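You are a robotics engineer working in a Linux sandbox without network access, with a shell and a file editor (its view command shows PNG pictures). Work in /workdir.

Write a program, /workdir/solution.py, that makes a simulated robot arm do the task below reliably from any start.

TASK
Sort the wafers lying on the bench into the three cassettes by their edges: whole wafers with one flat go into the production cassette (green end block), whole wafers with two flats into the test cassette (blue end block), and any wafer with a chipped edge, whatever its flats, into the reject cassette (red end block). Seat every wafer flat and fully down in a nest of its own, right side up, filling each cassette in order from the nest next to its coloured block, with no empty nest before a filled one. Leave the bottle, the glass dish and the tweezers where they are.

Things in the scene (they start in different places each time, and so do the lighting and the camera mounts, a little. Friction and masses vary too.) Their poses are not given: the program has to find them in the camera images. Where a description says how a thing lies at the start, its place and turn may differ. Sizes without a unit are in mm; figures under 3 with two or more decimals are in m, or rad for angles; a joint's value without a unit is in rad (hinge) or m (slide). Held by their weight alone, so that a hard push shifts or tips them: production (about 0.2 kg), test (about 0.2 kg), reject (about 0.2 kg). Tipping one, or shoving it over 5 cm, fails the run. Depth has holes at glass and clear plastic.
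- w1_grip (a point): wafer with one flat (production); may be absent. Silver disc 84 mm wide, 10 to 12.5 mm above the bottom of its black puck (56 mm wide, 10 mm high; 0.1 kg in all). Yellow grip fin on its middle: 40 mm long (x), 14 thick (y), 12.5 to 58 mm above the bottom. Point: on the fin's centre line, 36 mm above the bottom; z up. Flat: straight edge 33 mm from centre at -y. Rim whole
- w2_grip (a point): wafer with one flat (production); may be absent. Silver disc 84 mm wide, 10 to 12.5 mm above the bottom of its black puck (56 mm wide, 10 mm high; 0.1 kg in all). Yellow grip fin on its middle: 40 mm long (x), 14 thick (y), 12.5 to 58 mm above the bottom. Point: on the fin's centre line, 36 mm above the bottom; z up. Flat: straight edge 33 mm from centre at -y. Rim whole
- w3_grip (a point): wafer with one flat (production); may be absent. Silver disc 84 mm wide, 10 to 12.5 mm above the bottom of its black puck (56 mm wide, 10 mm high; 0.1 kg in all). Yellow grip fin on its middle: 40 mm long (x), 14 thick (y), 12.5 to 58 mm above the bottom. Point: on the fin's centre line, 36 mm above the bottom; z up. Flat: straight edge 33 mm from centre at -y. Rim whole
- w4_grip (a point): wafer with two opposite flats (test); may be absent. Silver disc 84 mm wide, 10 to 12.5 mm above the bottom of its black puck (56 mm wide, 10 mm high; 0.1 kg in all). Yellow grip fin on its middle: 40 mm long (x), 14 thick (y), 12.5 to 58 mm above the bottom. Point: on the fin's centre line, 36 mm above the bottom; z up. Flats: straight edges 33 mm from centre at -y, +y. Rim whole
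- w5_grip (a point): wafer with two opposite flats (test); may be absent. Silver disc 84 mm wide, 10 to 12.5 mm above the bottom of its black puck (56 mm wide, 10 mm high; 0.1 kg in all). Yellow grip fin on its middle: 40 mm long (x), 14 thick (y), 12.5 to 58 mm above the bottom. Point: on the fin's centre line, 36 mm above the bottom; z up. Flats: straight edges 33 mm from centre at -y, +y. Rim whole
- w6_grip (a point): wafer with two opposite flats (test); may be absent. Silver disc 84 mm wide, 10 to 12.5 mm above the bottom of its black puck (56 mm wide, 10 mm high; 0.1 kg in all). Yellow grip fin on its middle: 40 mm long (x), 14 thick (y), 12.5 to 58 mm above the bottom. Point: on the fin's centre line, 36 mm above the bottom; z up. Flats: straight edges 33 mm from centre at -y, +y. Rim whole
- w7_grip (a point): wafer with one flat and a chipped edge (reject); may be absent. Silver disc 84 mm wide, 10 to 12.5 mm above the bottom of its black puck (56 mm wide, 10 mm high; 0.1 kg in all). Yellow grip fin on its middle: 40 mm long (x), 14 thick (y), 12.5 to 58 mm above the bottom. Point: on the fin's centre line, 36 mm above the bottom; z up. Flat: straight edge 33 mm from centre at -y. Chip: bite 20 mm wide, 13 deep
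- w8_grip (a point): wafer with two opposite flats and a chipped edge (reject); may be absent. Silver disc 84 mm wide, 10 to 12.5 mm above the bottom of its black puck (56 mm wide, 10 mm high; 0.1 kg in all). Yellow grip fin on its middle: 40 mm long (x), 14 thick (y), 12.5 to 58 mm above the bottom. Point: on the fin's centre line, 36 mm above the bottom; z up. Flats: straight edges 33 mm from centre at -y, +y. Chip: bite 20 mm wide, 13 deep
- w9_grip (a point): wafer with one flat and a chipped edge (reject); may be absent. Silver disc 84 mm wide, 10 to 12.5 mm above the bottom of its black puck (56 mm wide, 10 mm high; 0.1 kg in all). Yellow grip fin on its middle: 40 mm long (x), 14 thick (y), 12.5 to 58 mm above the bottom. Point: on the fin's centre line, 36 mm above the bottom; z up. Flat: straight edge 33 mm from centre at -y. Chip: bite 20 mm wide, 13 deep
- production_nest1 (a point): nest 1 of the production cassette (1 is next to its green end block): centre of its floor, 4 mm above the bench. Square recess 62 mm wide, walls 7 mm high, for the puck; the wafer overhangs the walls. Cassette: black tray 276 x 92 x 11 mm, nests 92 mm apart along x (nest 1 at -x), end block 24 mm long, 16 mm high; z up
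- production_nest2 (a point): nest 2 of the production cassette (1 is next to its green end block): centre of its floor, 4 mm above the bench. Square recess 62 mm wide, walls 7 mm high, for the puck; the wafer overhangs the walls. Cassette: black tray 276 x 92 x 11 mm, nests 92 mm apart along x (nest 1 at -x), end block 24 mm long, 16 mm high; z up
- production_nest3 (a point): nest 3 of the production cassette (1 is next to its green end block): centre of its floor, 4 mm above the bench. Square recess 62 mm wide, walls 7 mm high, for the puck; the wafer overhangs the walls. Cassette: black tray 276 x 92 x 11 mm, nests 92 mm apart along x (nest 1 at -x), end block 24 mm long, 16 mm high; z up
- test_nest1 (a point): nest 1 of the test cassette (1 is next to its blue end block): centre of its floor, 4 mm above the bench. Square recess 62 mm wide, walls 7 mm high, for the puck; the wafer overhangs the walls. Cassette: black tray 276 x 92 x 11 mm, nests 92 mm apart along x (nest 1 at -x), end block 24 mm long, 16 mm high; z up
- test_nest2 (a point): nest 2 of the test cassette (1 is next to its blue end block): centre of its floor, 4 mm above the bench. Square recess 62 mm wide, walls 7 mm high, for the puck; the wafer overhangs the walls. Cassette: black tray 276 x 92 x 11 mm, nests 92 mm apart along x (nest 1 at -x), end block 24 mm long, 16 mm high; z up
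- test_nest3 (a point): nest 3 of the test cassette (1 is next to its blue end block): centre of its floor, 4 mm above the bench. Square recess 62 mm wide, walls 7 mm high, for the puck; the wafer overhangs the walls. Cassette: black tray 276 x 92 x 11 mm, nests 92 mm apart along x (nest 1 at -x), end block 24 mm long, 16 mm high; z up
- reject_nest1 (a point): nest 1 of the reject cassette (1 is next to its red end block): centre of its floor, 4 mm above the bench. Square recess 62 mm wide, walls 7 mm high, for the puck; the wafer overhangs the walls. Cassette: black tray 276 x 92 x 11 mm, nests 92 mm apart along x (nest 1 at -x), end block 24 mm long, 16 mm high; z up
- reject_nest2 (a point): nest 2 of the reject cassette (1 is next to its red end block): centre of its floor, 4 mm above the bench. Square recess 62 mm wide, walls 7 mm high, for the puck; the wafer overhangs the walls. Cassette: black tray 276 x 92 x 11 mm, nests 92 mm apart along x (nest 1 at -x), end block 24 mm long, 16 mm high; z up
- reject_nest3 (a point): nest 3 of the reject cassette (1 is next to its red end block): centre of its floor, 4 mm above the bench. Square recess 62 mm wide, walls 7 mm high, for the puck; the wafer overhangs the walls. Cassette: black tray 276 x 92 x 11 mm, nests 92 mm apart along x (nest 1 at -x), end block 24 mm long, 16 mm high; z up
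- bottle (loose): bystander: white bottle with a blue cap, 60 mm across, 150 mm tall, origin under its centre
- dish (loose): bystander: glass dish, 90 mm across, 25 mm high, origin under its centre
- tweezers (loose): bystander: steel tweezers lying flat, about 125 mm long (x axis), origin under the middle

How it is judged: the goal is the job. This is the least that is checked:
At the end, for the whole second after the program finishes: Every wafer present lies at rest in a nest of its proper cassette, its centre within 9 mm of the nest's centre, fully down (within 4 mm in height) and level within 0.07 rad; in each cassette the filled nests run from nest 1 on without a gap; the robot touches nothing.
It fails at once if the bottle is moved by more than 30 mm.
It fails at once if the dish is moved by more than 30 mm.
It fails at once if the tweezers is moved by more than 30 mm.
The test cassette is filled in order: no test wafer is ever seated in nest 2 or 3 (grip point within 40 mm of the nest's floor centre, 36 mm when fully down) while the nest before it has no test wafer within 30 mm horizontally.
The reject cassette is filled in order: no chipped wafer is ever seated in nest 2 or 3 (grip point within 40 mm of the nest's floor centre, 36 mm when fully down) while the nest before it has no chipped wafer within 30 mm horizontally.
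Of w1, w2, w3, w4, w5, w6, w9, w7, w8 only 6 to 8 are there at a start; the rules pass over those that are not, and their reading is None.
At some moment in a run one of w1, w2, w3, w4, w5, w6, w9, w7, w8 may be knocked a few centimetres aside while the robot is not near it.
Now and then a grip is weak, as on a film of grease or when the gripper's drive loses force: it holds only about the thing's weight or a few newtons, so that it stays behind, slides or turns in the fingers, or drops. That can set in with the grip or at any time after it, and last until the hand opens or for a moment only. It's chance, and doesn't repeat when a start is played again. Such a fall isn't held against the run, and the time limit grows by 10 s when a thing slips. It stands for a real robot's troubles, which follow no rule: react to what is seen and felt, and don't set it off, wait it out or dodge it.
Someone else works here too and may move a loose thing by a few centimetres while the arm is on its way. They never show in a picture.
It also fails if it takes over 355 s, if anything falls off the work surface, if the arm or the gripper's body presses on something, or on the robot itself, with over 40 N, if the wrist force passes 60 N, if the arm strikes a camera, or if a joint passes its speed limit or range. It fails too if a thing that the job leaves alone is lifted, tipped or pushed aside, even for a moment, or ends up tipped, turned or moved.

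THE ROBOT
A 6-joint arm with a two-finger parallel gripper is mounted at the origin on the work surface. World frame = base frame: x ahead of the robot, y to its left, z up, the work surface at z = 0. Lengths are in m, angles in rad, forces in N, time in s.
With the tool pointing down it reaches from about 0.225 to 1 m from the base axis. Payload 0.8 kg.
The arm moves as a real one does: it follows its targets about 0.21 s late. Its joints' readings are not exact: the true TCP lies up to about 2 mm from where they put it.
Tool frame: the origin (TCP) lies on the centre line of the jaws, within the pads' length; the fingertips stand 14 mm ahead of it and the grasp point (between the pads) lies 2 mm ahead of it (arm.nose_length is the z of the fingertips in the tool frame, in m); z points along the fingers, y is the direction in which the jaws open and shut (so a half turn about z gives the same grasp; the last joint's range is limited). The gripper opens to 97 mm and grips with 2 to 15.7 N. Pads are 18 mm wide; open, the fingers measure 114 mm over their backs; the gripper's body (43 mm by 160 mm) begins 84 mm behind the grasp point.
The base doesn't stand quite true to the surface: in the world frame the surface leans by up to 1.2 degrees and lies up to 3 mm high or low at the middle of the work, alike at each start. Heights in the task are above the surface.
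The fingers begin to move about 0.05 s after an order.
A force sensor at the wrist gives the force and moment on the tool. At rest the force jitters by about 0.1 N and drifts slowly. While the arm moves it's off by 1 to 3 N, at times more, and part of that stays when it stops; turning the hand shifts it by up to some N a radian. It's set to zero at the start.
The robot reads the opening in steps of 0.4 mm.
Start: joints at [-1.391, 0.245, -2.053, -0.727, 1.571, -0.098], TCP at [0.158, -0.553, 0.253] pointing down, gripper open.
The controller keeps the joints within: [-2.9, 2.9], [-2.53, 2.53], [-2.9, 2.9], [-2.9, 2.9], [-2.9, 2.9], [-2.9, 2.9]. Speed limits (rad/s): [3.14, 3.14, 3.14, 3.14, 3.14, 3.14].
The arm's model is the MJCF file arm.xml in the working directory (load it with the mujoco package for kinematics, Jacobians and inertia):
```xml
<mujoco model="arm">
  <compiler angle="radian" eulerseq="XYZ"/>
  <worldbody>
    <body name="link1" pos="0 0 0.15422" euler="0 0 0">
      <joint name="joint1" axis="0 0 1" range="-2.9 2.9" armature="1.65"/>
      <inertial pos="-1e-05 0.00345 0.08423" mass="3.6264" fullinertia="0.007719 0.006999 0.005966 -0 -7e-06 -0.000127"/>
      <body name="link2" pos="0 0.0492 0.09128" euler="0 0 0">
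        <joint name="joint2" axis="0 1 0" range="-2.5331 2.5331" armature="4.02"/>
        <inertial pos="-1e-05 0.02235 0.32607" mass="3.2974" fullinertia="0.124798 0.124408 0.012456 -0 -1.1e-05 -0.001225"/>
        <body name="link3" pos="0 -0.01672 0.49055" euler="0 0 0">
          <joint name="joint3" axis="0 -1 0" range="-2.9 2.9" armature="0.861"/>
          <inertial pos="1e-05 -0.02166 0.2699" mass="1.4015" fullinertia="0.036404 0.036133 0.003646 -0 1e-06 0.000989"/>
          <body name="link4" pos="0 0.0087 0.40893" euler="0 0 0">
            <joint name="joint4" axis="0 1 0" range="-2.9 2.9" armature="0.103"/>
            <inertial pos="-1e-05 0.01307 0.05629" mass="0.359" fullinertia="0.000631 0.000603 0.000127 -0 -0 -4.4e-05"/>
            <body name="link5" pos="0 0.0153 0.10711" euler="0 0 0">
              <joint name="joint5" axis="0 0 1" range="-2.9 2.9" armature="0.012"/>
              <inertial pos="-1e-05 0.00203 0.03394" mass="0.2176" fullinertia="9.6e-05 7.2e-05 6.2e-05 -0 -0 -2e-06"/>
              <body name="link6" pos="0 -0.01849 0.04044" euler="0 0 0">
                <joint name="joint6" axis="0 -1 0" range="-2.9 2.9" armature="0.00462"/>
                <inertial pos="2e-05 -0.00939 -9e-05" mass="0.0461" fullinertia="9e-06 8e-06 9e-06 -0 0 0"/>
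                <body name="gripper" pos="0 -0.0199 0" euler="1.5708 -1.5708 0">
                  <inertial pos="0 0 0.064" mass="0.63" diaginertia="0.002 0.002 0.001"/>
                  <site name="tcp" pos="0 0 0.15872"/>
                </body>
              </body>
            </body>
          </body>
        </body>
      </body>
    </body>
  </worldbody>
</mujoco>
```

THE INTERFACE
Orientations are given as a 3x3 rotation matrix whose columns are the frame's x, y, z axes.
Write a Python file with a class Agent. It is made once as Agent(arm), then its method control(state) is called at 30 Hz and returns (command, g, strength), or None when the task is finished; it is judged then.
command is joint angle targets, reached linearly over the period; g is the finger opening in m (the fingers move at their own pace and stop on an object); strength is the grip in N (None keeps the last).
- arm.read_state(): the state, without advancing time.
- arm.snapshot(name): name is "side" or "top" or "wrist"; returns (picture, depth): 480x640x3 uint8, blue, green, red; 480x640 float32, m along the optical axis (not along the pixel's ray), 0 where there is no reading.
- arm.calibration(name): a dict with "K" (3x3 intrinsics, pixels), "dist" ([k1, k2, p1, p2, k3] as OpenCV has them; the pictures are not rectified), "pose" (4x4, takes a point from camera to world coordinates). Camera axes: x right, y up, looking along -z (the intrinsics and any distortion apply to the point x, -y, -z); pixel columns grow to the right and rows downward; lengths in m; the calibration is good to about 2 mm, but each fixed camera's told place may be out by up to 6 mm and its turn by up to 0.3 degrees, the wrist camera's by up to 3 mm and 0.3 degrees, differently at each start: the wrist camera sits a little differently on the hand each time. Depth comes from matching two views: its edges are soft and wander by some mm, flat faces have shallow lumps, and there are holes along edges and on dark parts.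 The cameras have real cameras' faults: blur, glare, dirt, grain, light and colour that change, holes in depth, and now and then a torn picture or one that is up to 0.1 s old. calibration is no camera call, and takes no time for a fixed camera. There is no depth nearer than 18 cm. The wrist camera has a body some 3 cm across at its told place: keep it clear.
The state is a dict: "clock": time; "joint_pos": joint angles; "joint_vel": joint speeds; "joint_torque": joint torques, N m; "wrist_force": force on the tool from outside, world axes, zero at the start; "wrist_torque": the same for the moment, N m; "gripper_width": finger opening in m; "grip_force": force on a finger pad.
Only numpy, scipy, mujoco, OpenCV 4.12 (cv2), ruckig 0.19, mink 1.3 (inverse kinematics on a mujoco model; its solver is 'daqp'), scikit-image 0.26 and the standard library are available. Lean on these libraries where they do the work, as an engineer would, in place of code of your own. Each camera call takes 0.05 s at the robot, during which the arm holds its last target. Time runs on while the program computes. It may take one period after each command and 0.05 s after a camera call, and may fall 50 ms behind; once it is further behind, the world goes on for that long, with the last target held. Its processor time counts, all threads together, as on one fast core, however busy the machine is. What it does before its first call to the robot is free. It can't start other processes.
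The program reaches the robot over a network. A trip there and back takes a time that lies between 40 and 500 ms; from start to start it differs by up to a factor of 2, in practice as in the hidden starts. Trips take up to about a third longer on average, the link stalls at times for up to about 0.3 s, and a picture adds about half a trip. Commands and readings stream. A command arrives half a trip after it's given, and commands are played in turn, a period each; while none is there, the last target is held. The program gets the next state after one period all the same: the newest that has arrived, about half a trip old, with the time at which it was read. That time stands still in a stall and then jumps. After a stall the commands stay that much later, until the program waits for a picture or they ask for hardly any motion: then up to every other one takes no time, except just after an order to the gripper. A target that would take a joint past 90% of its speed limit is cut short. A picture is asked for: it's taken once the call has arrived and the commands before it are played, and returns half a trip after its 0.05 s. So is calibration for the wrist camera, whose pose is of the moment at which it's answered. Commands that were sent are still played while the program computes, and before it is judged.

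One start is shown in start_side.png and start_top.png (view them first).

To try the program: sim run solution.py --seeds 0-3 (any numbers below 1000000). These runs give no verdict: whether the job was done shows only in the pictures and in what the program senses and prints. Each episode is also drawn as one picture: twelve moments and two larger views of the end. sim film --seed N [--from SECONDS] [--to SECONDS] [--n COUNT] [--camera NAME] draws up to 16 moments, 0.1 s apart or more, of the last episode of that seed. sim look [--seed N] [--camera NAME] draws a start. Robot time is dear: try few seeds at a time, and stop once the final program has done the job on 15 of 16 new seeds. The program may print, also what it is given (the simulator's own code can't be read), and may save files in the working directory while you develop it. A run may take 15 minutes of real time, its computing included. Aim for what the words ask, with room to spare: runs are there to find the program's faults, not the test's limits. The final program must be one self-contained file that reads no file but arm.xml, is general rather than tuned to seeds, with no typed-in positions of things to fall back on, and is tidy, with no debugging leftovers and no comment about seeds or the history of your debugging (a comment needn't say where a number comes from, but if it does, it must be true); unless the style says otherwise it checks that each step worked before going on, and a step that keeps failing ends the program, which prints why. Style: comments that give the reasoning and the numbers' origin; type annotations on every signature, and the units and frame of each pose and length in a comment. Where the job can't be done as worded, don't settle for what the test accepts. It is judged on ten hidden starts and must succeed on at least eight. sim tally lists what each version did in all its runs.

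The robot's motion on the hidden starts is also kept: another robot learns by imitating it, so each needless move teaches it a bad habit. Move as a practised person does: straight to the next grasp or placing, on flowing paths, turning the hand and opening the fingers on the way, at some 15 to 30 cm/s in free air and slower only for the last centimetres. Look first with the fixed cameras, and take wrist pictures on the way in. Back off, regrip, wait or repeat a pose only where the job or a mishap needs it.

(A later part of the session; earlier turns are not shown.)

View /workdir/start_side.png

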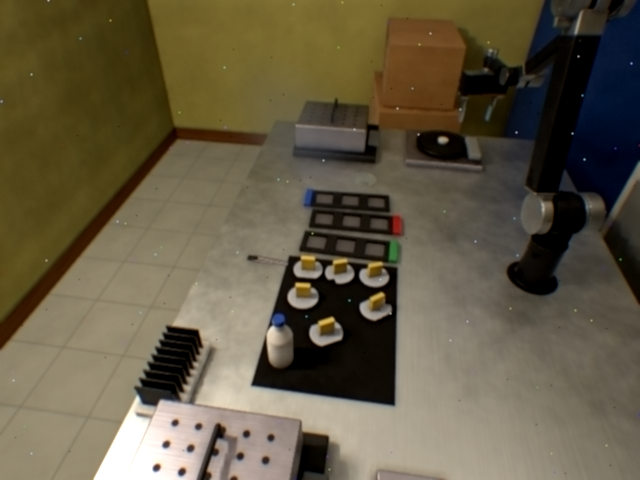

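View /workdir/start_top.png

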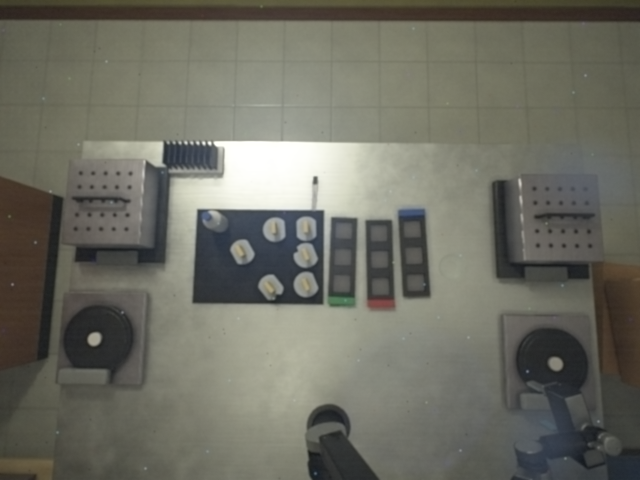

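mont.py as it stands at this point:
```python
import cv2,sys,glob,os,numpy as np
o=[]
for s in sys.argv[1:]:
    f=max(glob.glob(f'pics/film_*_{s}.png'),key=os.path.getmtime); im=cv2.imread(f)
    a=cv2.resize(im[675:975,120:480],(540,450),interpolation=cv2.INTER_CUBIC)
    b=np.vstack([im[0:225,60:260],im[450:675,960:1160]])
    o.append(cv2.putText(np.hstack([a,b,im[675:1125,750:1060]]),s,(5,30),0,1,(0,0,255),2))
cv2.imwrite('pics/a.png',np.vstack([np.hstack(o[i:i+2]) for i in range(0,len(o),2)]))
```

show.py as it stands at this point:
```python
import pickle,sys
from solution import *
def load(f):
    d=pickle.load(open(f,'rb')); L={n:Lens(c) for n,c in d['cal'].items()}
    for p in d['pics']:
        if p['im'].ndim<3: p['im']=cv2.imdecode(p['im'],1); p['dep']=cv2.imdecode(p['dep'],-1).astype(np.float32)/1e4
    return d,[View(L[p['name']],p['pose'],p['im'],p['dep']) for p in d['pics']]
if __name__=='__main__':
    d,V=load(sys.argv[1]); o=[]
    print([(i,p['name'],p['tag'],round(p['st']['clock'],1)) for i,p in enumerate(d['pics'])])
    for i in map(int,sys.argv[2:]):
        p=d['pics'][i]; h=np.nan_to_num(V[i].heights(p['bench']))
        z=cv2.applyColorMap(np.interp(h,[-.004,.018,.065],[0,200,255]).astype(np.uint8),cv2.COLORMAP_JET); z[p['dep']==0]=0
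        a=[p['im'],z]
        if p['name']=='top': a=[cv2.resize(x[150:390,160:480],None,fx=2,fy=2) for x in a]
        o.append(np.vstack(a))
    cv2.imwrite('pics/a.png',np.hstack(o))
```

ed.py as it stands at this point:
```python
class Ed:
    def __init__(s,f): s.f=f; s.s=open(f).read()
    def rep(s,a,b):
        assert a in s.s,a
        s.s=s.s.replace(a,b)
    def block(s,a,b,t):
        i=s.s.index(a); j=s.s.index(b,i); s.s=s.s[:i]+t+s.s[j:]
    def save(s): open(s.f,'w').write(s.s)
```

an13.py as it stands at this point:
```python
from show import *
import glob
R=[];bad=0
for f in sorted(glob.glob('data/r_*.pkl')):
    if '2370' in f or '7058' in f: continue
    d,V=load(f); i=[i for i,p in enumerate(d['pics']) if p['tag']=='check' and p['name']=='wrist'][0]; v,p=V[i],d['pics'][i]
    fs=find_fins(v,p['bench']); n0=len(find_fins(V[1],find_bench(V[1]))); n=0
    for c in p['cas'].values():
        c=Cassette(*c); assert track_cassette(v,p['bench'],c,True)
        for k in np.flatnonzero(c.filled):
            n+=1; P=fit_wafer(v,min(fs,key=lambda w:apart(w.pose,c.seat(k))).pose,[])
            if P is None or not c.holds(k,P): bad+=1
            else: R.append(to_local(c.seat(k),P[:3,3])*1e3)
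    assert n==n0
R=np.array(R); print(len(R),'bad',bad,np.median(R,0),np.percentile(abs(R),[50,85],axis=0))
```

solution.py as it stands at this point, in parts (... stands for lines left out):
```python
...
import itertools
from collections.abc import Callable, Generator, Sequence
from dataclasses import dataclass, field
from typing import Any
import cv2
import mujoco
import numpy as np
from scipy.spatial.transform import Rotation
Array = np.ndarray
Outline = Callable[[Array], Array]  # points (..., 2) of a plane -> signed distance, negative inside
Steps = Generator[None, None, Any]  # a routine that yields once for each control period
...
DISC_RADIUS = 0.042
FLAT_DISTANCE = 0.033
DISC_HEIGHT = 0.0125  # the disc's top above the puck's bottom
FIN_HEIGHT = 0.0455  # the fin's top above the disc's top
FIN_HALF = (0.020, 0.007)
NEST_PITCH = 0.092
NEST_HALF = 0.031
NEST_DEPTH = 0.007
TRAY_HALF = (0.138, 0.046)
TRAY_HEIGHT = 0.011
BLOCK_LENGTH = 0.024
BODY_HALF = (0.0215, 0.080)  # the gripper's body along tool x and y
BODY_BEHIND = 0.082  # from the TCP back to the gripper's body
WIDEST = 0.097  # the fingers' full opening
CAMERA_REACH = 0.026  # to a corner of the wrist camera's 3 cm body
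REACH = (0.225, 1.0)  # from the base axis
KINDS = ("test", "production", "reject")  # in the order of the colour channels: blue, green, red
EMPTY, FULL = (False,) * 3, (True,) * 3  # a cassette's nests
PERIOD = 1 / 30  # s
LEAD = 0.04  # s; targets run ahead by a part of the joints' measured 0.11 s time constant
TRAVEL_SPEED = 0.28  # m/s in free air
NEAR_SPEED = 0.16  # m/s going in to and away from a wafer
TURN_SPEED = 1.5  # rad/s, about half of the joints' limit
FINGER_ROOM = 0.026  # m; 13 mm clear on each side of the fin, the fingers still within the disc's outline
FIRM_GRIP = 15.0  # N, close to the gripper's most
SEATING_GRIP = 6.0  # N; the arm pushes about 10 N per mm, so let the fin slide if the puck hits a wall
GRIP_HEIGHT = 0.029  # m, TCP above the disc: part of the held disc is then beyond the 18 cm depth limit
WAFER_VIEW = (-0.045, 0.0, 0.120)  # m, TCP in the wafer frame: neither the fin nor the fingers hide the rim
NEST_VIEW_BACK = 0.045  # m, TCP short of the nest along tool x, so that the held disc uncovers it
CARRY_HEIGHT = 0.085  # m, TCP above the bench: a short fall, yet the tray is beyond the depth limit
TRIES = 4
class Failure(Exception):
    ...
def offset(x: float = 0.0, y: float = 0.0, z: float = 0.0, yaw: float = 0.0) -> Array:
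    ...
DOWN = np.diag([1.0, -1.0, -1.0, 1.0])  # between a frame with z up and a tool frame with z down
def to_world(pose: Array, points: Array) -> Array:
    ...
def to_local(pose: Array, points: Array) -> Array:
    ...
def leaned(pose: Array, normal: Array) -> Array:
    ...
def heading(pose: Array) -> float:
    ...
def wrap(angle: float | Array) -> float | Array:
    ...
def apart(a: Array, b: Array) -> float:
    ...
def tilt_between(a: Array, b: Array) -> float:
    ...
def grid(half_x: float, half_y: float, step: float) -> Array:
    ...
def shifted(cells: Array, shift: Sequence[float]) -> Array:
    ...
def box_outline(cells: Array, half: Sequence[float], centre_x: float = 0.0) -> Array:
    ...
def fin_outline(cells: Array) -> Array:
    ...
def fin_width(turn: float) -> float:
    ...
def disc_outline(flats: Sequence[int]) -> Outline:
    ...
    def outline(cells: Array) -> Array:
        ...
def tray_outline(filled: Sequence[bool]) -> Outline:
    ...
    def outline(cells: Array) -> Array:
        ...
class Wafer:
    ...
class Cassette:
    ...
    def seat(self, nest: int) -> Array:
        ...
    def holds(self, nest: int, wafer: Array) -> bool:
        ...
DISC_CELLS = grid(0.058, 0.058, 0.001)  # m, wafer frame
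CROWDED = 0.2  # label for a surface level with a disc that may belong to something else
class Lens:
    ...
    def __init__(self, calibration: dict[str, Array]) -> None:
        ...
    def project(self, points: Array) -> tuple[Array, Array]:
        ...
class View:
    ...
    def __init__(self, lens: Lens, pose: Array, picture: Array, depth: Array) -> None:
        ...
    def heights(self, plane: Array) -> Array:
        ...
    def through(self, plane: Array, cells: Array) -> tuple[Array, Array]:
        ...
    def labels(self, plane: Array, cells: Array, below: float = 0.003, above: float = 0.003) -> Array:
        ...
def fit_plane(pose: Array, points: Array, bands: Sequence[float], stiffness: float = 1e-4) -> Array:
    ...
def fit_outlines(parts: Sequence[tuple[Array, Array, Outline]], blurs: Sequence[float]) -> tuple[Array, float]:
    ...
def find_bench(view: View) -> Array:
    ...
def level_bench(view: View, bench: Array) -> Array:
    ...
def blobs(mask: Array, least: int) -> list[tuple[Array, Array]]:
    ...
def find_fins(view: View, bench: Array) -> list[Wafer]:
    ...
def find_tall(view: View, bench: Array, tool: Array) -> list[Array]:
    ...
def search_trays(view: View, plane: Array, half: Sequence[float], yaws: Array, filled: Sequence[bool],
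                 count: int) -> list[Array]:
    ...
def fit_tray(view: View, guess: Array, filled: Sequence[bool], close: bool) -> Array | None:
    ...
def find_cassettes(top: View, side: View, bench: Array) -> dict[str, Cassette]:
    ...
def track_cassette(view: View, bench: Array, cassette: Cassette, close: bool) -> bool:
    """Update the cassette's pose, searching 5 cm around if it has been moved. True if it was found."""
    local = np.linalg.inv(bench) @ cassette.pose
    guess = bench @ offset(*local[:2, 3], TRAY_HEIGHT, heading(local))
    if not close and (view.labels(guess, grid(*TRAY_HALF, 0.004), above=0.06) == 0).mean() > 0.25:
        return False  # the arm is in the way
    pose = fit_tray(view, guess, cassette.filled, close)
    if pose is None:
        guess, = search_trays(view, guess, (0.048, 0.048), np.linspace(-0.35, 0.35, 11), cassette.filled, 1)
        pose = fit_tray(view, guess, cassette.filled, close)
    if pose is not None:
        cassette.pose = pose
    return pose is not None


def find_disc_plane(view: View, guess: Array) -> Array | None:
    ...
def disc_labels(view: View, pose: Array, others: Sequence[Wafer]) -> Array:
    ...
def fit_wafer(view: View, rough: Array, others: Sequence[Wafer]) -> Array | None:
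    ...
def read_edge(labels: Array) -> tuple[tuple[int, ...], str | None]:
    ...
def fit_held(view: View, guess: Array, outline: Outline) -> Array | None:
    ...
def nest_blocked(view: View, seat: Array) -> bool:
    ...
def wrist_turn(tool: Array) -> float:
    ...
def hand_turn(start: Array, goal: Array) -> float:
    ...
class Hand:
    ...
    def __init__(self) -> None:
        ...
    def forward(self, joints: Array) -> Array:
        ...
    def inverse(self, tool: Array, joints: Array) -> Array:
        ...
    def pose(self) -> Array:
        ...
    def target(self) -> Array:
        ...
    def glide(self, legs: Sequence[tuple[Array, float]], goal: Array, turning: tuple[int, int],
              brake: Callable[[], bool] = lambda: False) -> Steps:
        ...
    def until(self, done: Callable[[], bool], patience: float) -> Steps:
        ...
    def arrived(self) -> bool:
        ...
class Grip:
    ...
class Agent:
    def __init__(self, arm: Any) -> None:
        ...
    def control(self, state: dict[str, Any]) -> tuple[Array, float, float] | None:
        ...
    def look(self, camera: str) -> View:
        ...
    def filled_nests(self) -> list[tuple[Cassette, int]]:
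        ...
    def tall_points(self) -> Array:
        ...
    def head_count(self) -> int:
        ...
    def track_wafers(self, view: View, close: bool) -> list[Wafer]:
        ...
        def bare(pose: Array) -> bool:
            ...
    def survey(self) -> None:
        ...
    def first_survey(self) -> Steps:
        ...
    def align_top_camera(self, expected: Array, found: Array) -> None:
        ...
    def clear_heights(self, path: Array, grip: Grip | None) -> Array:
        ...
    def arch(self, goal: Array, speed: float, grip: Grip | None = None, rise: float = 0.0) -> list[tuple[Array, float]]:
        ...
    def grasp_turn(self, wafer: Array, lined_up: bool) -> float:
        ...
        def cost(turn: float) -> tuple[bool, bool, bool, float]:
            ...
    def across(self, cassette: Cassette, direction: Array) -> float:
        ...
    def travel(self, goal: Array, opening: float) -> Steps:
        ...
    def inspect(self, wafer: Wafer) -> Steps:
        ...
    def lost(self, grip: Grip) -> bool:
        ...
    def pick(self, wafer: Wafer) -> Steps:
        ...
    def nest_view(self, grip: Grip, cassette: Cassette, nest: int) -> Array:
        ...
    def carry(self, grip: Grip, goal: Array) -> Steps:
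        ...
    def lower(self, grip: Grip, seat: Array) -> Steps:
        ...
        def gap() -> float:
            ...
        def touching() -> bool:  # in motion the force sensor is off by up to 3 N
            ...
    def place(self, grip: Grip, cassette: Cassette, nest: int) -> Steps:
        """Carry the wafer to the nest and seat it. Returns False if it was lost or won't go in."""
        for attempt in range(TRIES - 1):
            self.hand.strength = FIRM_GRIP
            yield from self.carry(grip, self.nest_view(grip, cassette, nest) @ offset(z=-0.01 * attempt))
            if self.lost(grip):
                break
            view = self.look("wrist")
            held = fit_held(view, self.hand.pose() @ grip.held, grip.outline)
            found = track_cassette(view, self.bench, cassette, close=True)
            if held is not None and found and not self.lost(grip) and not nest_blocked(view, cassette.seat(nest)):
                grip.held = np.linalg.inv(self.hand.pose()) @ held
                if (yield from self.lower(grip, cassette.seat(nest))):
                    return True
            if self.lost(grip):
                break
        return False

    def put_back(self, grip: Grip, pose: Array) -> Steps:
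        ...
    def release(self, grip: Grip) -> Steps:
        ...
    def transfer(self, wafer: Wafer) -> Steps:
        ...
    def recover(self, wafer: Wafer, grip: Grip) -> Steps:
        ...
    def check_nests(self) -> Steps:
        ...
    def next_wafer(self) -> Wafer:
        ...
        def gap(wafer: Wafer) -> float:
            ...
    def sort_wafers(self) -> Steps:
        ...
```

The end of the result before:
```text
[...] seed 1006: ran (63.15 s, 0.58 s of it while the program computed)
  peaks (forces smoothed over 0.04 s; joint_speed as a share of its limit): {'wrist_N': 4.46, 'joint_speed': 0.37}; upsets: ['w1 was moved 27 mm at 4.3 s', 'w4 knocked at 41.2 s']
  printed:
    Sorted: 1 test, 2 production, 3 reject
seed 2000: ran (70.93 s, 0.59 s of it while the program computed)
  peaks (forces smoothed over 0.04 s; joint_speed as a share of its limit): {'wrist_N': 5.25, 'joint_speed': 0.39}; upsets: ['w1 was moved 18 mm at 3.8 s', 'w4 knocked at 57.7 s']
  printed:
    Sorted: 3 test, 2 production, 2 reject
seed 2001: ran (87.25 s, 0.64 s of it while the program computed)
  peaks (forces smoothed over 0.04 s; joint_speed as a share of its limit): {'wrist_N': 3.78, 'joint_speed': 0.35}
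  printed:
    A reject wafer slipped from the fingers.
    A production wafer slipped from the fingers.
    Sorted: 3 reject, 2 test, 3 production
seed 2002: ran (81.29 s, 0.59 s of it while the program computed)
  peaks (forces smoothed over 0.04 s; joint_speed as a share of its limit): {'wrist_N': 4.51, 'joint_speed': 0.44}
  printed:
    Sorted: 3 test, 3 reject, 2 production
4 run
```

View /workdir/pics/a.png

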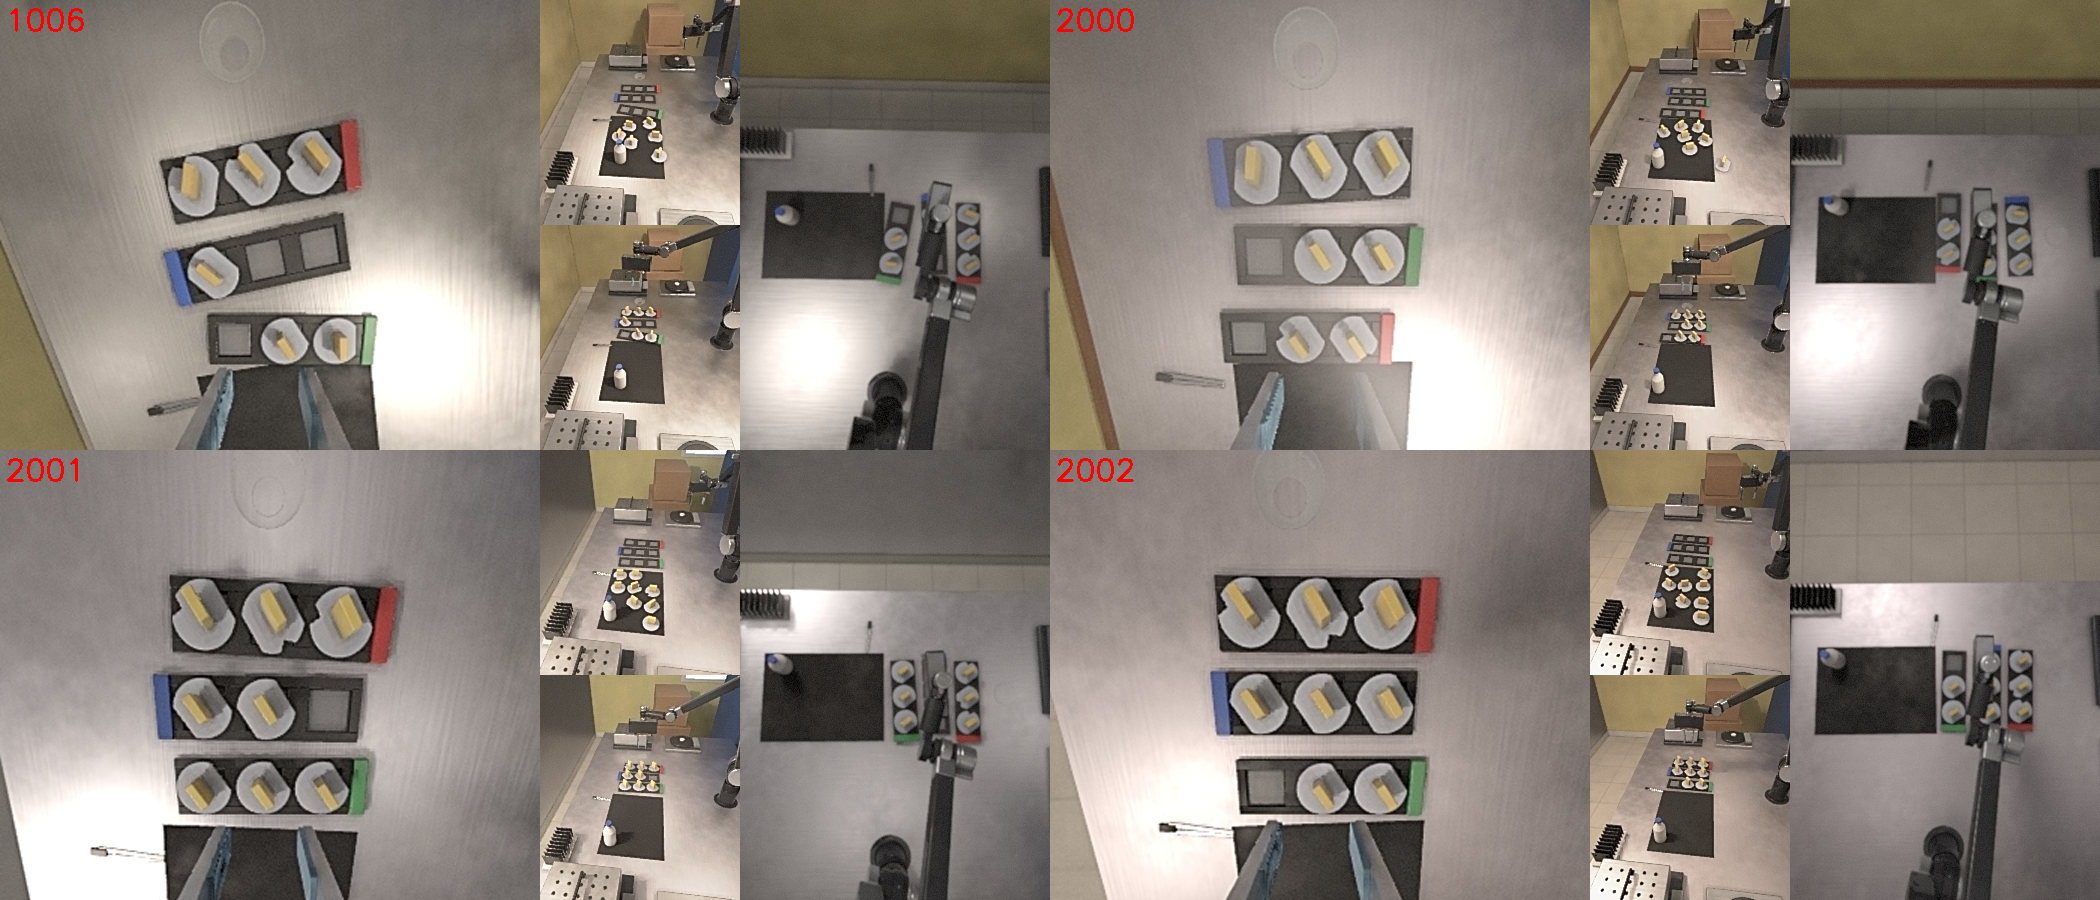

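```bash
cd /workdir; sim run solution.py --seeds 2003-2008 | grep -v drawn; python mont.py $(seq 2003 2008)
```

View /workdir/pics/a.png

```text
seed 2003: ran (79.13 s, 0.62 s of it while the program computed)
  peaks (forces smoothed over 0.04 s; joint_speed as a share of its limit): {'wrist_N': 5.69, 'joint_speed': 0.34}
  printed:
    Sorted: 3 reject, 3 production, 2 test
seed 2004: ran (80.11 s, 0.58 s of it while the program computed)
  peaks (forces smoothed over 0.04 s; joint_speed as a share of its limit): {'wrist_N': 6.1, 'joint_speed': 0.39}; upsets: ['production was moved 35 mm at 3.1 s', 'w2 knocked at 43.1 s']
  printed:
    A test wafer slipped from the fingers.
    A production wafer slipped from the fingers.
    Sorted: 2 test, 2 production, 3 reject
seed 2005: ran (66.88 s, 0.6 s of it while the program computed)
  peaks (forces smoothed over 0.04 s; joint_speed as a share of its limit): {'wrist_N': 5.27, 'joint_speed': 0.41}; upsets: ['w1 was moved 27 mm at 3.7 s', 'w1 knocked at 28.3 s']
  printed:
    Sorted: 3 production, 1 reject, 3 test
seed 2006: ran (65.73 s, 0.56 s of it while the program computed)
  peaks (forces smoothed over 0.04 s; joint_speed as a share of its limit): {'wrist_N': 4.1, 'joint_speed': 0.52}; upsets: ['w1 was moved 24 mm at 3.2 s', 'w4 knocked at 53.3 s']
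  printed:
    Sorted: 1 test, 3 reject, 3 production
seed 2007: ran (60.21 s, 0.51 s of it while the program computed)
  peaks (forces smoothed over 0.04 s; joint_speed as a share of its limit): {'wrist_N': 4.05, 'joint_speed': 0.31}; upsets: ['w1 was moved 34 mm at 5.0 s', 'w4 knocked at 38.4 s']
  printed:
    Sorted: 3 test, 2 production, 1 reject
seed 2008: ran (84.43 s, 0.57 s of it while the program computed)
  peaks (forces smoothed over 0.04 s; joint_speed as a share of its limit): {'wrist_N': 15.51, 'joint_speed': 0.29}; upsets: ['w3 knocked at 11.4 s']
  printed:
    A production wafer slipped from the fingers.
    Sorted: 3 test, 2 production, 3 reject
6 run
```

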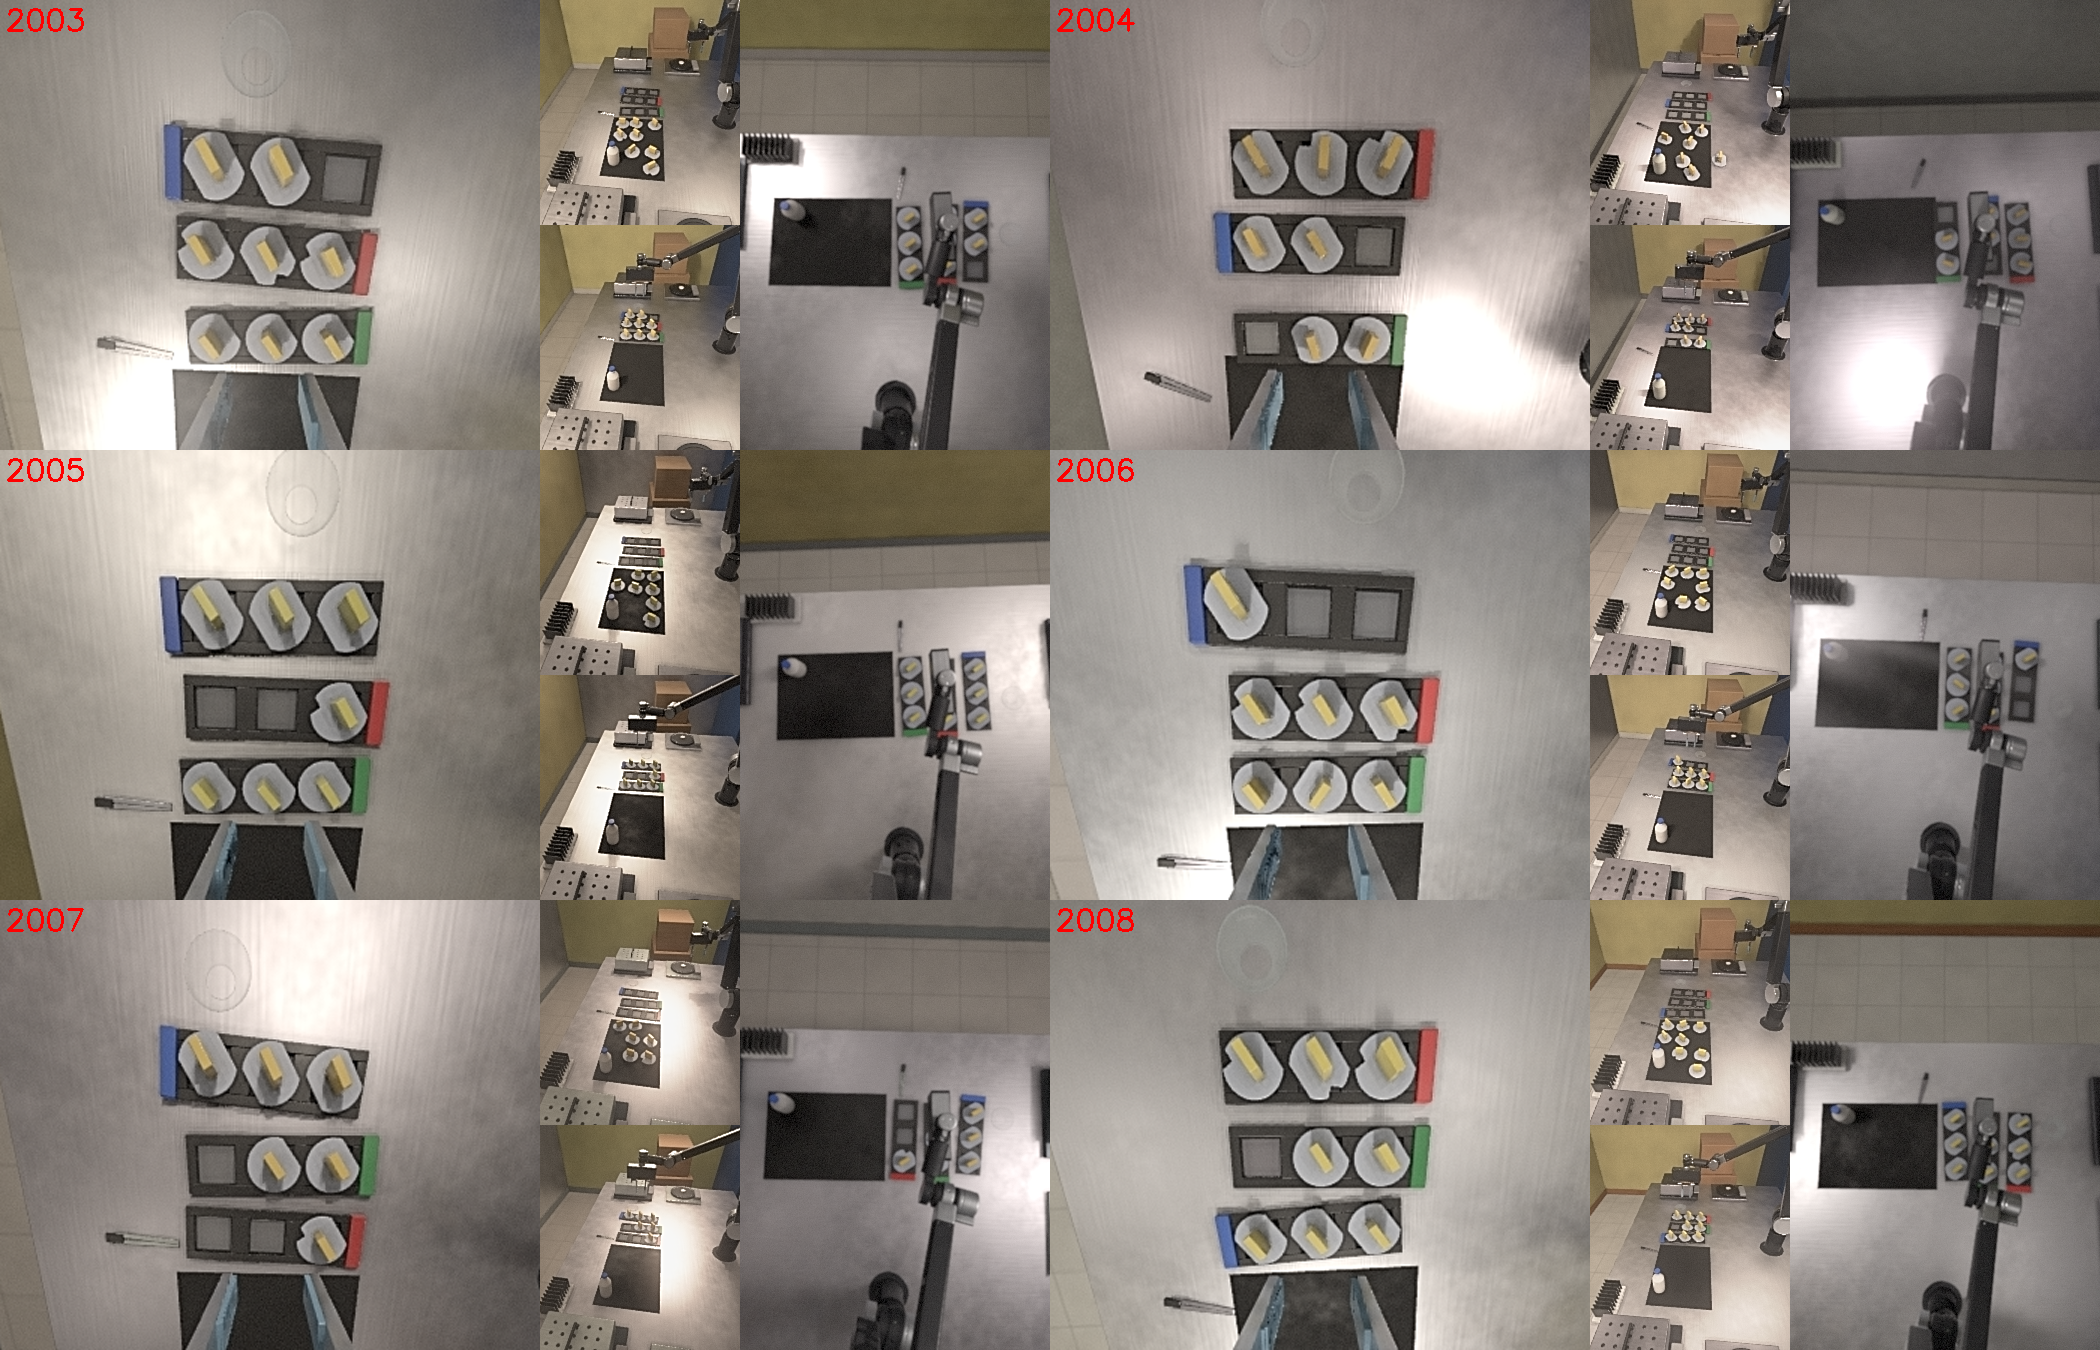

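```bash
cd /workdir; cat > an15.py <<'E'
from show import *
import glob,collections
rng=np.random.default_rng(0); R=collections.Counter()
for f in sorted(glob.glob('data/r_*.pkl')):
    if '23705' in f or '7058' in f: continue
    d,V=load(f)
    for i,(v,p) in enumerate(zip(V,d['pics'])):
        if p['tag']!='place': continue
        close=p['name']=='wrist'; cs=list(p['cas'].values())
        if close: cs=[min(cs,key=lambda c:box_outline(to_local(c[0],(p['tcp']@offset(x=.045))[:3,3]),TRAY_HALF))]
        for c in cs:
            c=Cassette(*c)
            if not track_cassette(v,p['bench'],c,close): continue
            n=c.filled.index(False) if close else 1
            for k in range(8 if close else 2):
                a=rng.uniform(0,6.28); r=rng.uniform(.012,.042); y=rng.uniform(-.15,.15)*(k%2); g=Cassette(c.pose@offset(r*np.cos(a),r*np.sin(a),0,y),c.filled)
                ok=track_cassette(v,p['bench'],g,close); e=apart(g.seat(n),c.seat(n))
                res='notfound' if not ok else 'good' if e<(.001 if close else .008) else 'WRONG'
                R[p['name'],res]+=1
                if res!='good' and (close or res=='WRONG'): print(f,i,p['name'],res,round(e*1e3,1),np.round([r*np.cos(a),r*np.sin(a),y],3),sum(c.filled))
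print(R)
E
OMP_NUM_THREADS=1 python an15.py | tail -60
```

```text
data/r_15914.pkl 14 wrist WRONG 3.5 [-0.008  0.022  0.   ] 1
data/r_15914.pkl 20 wrist WRONG 4.1 [ 0.007 -0.032  0.098] 2
data/r_21588.pkl 6 wrist WRONG 7.3 [0.033 0.008 0.   ] 0
data/r_21588.pkl 10 top WRONG 12.6 [ 0.029 -0.016 -0.05 ] 0
data/r_21588.pkl 10 top WRONG 14.6 [ 0.032  0.006 -0.118] 1
data/r_21588.pkl 12 wrist WRONG 8.5 [0.03 0.01 0.  ] 2
data/r_21588.pkl 12 wrist WRONG 9.3 [ 0.032  0.014 -0.081] 2
data/r_21588.pkl 12 wrist WRONG 4.0 [ 0.029 -0.005 -0.11 ] 2
data/r_21588.pkl 12 wrist WRONG 10.2 [-0.032 -0.007 -0.104] 2
data/r_21588.pkl 12 wrist WRONG 5.4 [-0.029  0.015 -0.064] 2
data/r_21588.pkl 15 wrist WRONG 1.3 [-0.029 -0.01   0.   ] 1
data/r_21588.pkl 16 top WRONG 12.8 [ 0.03   0.009 -0.   ] 0
data/r_21588.pkl 19 top WRONG 12.9 [-0.013  0.037 -0.   ] 2
data/r_21588.pkl 24 top WRONG 12.6 [ 0.022 -0.027 -0.   ] 2
data/r_21588.pkl 24 top WRONG 21.5 [ 0.035 -0.015 -0.034] 2
data/r_23700.pkl 8 wrist WRONG 9.0 [ 0.034  0.01  -0.054] 0
data/r_23700.pkl 9 top WRONG 24.9 [ 0.04  -0.012  0.   ] 1
data/r_23700.pkl 13 wrist WRONG 9.6 [-0.033 -0.013 -0.007] 1
data/r_23700.pkl 17 wrist WRONG 1.3 [ 0.     0.021 -0.   ] 0
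data/r_23700.pkl 17 wrist WRONG 2.5 [-0.007 -0.016  0.1  ] 0
data/r_23700.pkl 18 top WRONG 20.9 [0.035 0.001 0.   ] 2
data/r_23700.pkl 18 top WRONG 24.7 [ 0.038 -0.013 -0.023] 2
data/r_23700.pkl 18 top WRONG 9.1 [ 0.032  0.014 -0.   ] 1
data/r_23700.pkl 23 wrist WRONG 7.1 [0.031 0.017 0.   ] 1
data/r_23700.pkl 28 wrist WRONG 4.9 [ 0.01  -0.011 -0.138] 2
data/r_23700.pkl 33 wrist WRONG 5.3 [ 0.013  0.02  -0.   ] 0
data/r_23700.pkl 33 wrist WRONG 4.4 [-0.01   0.017 -0.121] 0
data/r_23700.pkl 34 top WRONG 19.6 [ 0.034 -0.006 -0.   ] 2
data/r_23700.pkl 34 top WRONG 20.6 [ 0.035 -0.014 -0.017] 2
data/r_23704.pkl 5 wrist WRONG 2.1 [0.031 0.012 0.139] 0
data/r_23704.pkl 6 top WRONG 8.1 [-0.02  -0.021 -0.043] 0
data/r_23704.pkl 8 wrist WRONG 2.0 [0.014 0.022 0.   ] 1
data/r_23704.pkl 11 top WRONG 19.5 [ 0.037  0.015 -0.066] 2
data/r_23704.pkl 21 top WRONG 11.3 [ 0.03  -0.015 -0.   ] 1
data/r_23704.pkl 23 wrist WRONG 2.8 [ 0.029  0.018 -0.   ] 1
data/r_23704.pkl 30 wrist WRONG 1.5 [0.023 0.007 0.   ] 2
data/r_23704.pkl 30 wrist WRONG 5.3 [ 0.025 -0.004  0.105] 2
data/r_23704.pkl 34 top WRONG 12.0 [-0.016  0.031  0.009] 2
data/r_23704.pkl 39 top WRONG 13.6 [ 0.006  0.034 -0.   ] 2
data/r_23704.pkl 39 top WRONG 16.5 [ 0.016 -0.029 -0.   ] 2
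data/r_739.pkl 4 wrist WRONG 6.9 [-0.032 -0.015  0.   ] 0
data/r_739.pkl 7 wrist WRONG 4.4 [-0.031  0.009 -0.   ] 1
data/r_739.pkl 10 wrist WRONG 6.7 [ 0.033 -0.004  0.   ] 0
data/r_739.pkl 19 wrist WRONG 8.4 [0.033 0.002 0.   ] 1
data/r_740.pkl 6 wrist WRONG 2.7 [-0.019  0.02  -0.   ] 0
data/r_740.pkl 6 wrist WRONG 5.8 [-0.005  0.012 -0.105] 0
data/r_740.pkl 11 wrist WRONG 11.2 [ 0.031 -0.019  0.   ] 1
data/r_740.pkl 18 top WRONG 14.3 [ 0.016  0.033 -0.076] 3
data/r_740.pkl 20 wrist WRONG 2.2 [0.002 0.022 0.017] 0
data/r_740.pkl 23 wrist WRONG 2.3 [0.005 0.013 0.136] 2
data/r_741.pkl 7 top WRONG 8.0 [0.026 0.02  0.061] 0
data/r_741.pkl 9 wrist WRONG 1.7 [-0.017 -0.024  0.137] 1
data/r_741.pkl 15 top WRONG 9.0 [-0.032  0.018  0.   ] 2
data/r_741.pkl 18 top WRONG 11.0 [-0.034 -0.    -0.   ] 2
data/r_741.pkl 24 top WRONG 20.5 [ 0.038 -0.009 -0.   ] 2
data/r_741.pkl 27 top WRONG 8.4 [ 0.02   0.033 -0.097] 2
data/r_742.pkl 6 wrist WRONG 3.7 [-0.005 -0.017  0.061] 0
data/r_742.pkl 9 wrist WRONG 3.8 [ 0.004  0.022 -0.   ] 1
data/r_742.pkl 13 top WRONG 14.7 [-0.04  -0.014 -0.   ] 2
Counter({('wrist', 'good'): 640, ('top', 'good'): 365, ('wrist', 'WRONG'): 56, ('top', 'WRONG'): 41, ('top', 'notfound'): 10})
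```

```bash
cd /workdir; cp solution.py prev.py; python - <<'E'
from ed import Ed
e=Ed('solution.py')
e.rep('''    pose = fit_tray(view, guess, cassette.filled, close)
    if pose is None:
        guess, = search_trays(view, guess, (0.048, 0.048), np.linspace(-0.35, 0.35, 11), cassette.filled, 1)
        pose = fit_tray(view, guess, cassette.filled, close)
''','''    guess, = search_trays(view, guess, (0.048, 0.048), np.linspace(-0.3, 0.3, 13), cassette.filled, 1)
    pose = fit_tray(view, guess, cassette.filled, close)
''')
e.rep('''"""Update the cassette's pose, searching 5 cm around if it has been moved. True if it was found."""''','''"""Update the cassette's pose; True if it was found. Someone may have moved it further than the
    fine fit can pull, so search first: 5 cm around, about half way to a neighbouring cassette."""''')
e.save()
e=Ed('an15.py'); e.rep("import glob,","import prev,glob,"); e.rep("if not track_cassette(v,p['bench'],c,close)","if not prev.track_cassette(v,p['bench'],c,close)"); e.rep("uniform(.012,.042)","uniform(.012,.042)*(k>0)"); e.rep("8 if close else 2","8 if close else 3")
e.rep("if p['tag']!='place'","if p['tag'] not in('place','check')"); e.rep("if close: cs=","if close and p['tag']=='place': cs="); e.rep("if close else 1\n","if close and p['tag']=='place' else 1\n"); e.rep("R[p['name'],res]","R[p['name'],p['tag'],k>0,res]"); e.rep("print(f,i,p['name'],","print(f,i,p['name'],p['tag'],"); e.rep("(.001 if close","((.001 if p['tag']=='place' else .002) if close"); e.save()
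E
OMP_NUM_THREADS=1 python an15.py | tail -40; python an13.py
```

```text
Counter({('wrist', 'place', True, 'good'): 609, ('top', 'place', True, 'good'): 407, ('wrist', 'check', True, 'good'): 280, ('top', 'place', False, 'good'): 208, ('wrist', 'place', False, 'good'): 87, ('top', 'check', True, 'good'): 53, ('wrist', 'check', False, 'good'): 40, ('top', 'check', False, 'good'): 28, ('top', 'place', True, 'notfound'): 9, ('top', 'check', True, 'notfound'): 3})
71 bad 0 [ 0.9927259   0.0314341  -0.14802572] [[1.00694329 0.54180039 0.15680313]
 [1.76217033 1.08839766 0.36948604]]
```

```bash
cd /workdir; python - <<'E'
from ed import Ed
e=Ed('solution.py')
e.rep('''cassette.seat(nest))):
                    return True
''','''cassette.seat(nest))):
                    return True
                print(f"A wafer didn't reach the floor of nest {nest + 1}.")
''')
e.save()
E
cat solution.py devtail.py inject.py > dev_inj.py; sim run dev_inj.py --seeds 9,2004 | grep -v drawn; python mont.py 9 2004
```

View /workdir/pics/a.png

```text
seed 9: ran (113.18 s, 1.21 s of it while the program computed)
  peaks (forces smoothed over 0.04 s; joint_speed as a share of its limit): {'wrist_N': 4.65, 'joint_speed': 0.48}; upsets: ['production was moved 22 mm at 7.4 s', 'w8 knocked at 43.2 s']
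  printed:
    4.3 insp True production (1,) [568.2  85.5  15.5] moved 7 tilt 0.005 loose 8 
       INJECT drop 7.5 [ 456.2 -208.9   93. ]
    A production wafer slipped from the fingers.
    9.6 insp True production (-1,) [ 467.5 -182.1   28.9] moved 60 tilt 0.204 loose 8 
    17.2 insp True test (-1, 1) [654.7  78.6  14.3] moved 2 tilt 0.001 loose 7 
       INJECT rim
    24.9 insp True test (-1, 1) [667.3 187.2  13.4] moved 3 tilt 0.005 loose 6 
       INJECT drop 27.4 [621.7  76.   87.9]
    A test wafer slipped from the fingers.
    30.3 insp True test (-1, 1) [637.2 102.9  14.6] moved 3 tilt 0.003 loose 6 
    38.6 insp True reject (1,) [453.3 198.5  16.1] moved 2 tilt 0.005 loose 5 
       INJECT drop 40.9 [452.8 120.   89.9]
    A reject wafer slipped from the fingers.
    43.2 insp True reject (-1,) [454.5 193.7  16.3] moved 2 tilt 0.003 loose 5 
       lower True held [-6.2  0.7 30.7] d [-5.1  0.7  0.8] pitch 0.007 entry [-0.4  0.2  7.4] end [-0.1  0.1  1.9] F [ 0.2  0.3 -1.2]
    50.8 insp True reject (-1, 1) [528.4 223.4  14.8] moved 2 tilt 0.003 loose 4 
       INJECT drop 53.1 [533.4 148.1  88.9]
    A reject wafer slipped from the fingers.
    56.2 insp True reject (-1, 1) [546.7 175.7  15.1] moved 2 tilt 0.005 loose 4 
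    A reject wafer slipped from the fingers.
    61.5 insp True reject (-1, 1) [546.6 174.4  15.1] moved 1 tilt 0.003 loose 4 
    69.5 insp True production (1,) [561.8 300.4  13.7] moved 5 tilt 0.004 loose 3 
       INJECT drop 72.6 [534.6  19.1 140.4]
    A production wafer slipped from the fingers.
    75.6 insp True production (1,) [561.6  41.5  16.3] moved 3 tilt 0.003 loose 3 
    84.9 insp True reject (1,) [465.9 313.2  14.7] moved 3 tilt 0.004 loose 2 
    94.0 insp True test (-1, 1) [464.1 399.3  13.9] moved 2 tilt 0.002 loose 1 
     | 0 [ 1.1  0.2 -0.2] 0.005  | 1 [ 0.1 -0.2 -0.1] 0.002  | 0 [ 1.4  1.1 -0.5] 0.011  | 1 [ 1.9  0.1 -0.4] 0.006  | 2 [ 1.5  0.2 -0.4] 0.005  | 0 [-3.3 -7.4  3.7] 0.138 BAD | 1 [-0.8  0.5  0.1] 0.009  | 2 [-0.9  0.5 -0. ] 0.005 105.0 insp True test (-1, 1) [ 652.9 -171.3   24.3] moved 5 tilt 0.145 loose 1 
     | 0 [-1.7 -7.6  3.8] 0.146 BAD | 0 [-0.2  0.9 -0.1] 0.003 Sorted: 2 production, 3 reject, 3 test
    data/r_22257.pkl
seed 2004: ran (103.46 s, 1.2 s of it while the program computed)
  peaks (forces smoothed over 0.04 s; joint_speed as a share of its limit): {'wrist_N': 6.26, 'joint_speed': 0.39}; upsets: ['production was moved 35 mm at 3.0 s', 'w2 knocked at 43.1 s']
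  printed:
    4.8 insp True test (-1, 1) [560.4  84.2  12.4] moved 7 tilt 0.003 loose 7 
       INJECT drop 7.2 [596.2 -21.4  85.6]
    A test wafer slipped from the fingers.
    10.2 insp True test (-1, 1) [576.4   3.3  24.1] moved 2 tilt 0.007 loose 7 
    17.9 insp True production (-1,) [459.  100.7  13.6] moved 1 tilt 0.004 loose 6 
       INJECT rim
    25.2 insp True test (-1, 1) [669.8 192.2  10.1] moved 4 tilt 0.001 loose 5 
       INJECT drop 27.8 [616.3  54.3  84.8]
    A test wafer slipped from the fingers.
    30.9 insp True test (-1, 1) [614.   76.6  11.9] moved 4 tilt 0.006 loose 5 
    39.3 insp True reject (1,) [521.2 208.3  11.7] moved 3 tilt 0.002 loose 4 
       INJECT drop 42.8 [ 489.8 -188.1  133.7]
    A reject wafer slipped from the fingers.
    45.2 insp True reject (1,) [ 450.8 -179.4   25.3] moved 9 tilt 0.184 loose 4 
    53.8 insp True reject (1,) [355.  305.1  13.3] moved 4 tilt 0.001 loose 3 
    A reject wafer slipped from the fingers.
       INJECT drop 57.9 [364.  344.9 132.8]
    58.6 insp True reject (1,) [360.1 301.   13.2] moved 3 tilt 0.004 loose 3 
    69.4 insp True production (-1,) [533.7 305.4  10.7] moved 2 tilt 0.003 loose 2 
    A production wafer slipped from the fingers.
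       INJECT drop 72.6 [543.2 182.9  85.8]
    74.2 insp True production (-1,) [534.4 305.4  10.8] moved 1 tilt 0.003 loose 2 
    82.7 insp True reject (-1, 1) [498.6 404.6  10.2] moved 3 tilt 0.004 loose 1 
     | 0 [2.7 5.7 3.3] 0.148 BAD | 1 [ 1.2  0.6 -0. ] 0.001  | 0 [ 2.  -0.8 -0. ] 0.004  | 1 [0.8 0.6 0.1] 0.003  | 2 [ 1.7 -0.8 -0.2] 0.01  | 0 [-0.5  0.2  0. ] 0.008  | 1 [ 0.2  0.5 -0.1] 0.004 94.8 insp True production (-1,) [475.4 -14.6  22. ] moved 6 tilt 0.138 loose 1 
     | 0 [2.2 6.2 3.4] 0.14 BAD | 0 [ 1.1 -0.3 -0.1] 0.002 Sorted: 2 test, 2 production, 3 reject
    data/r_22256.pkl
2 run
```

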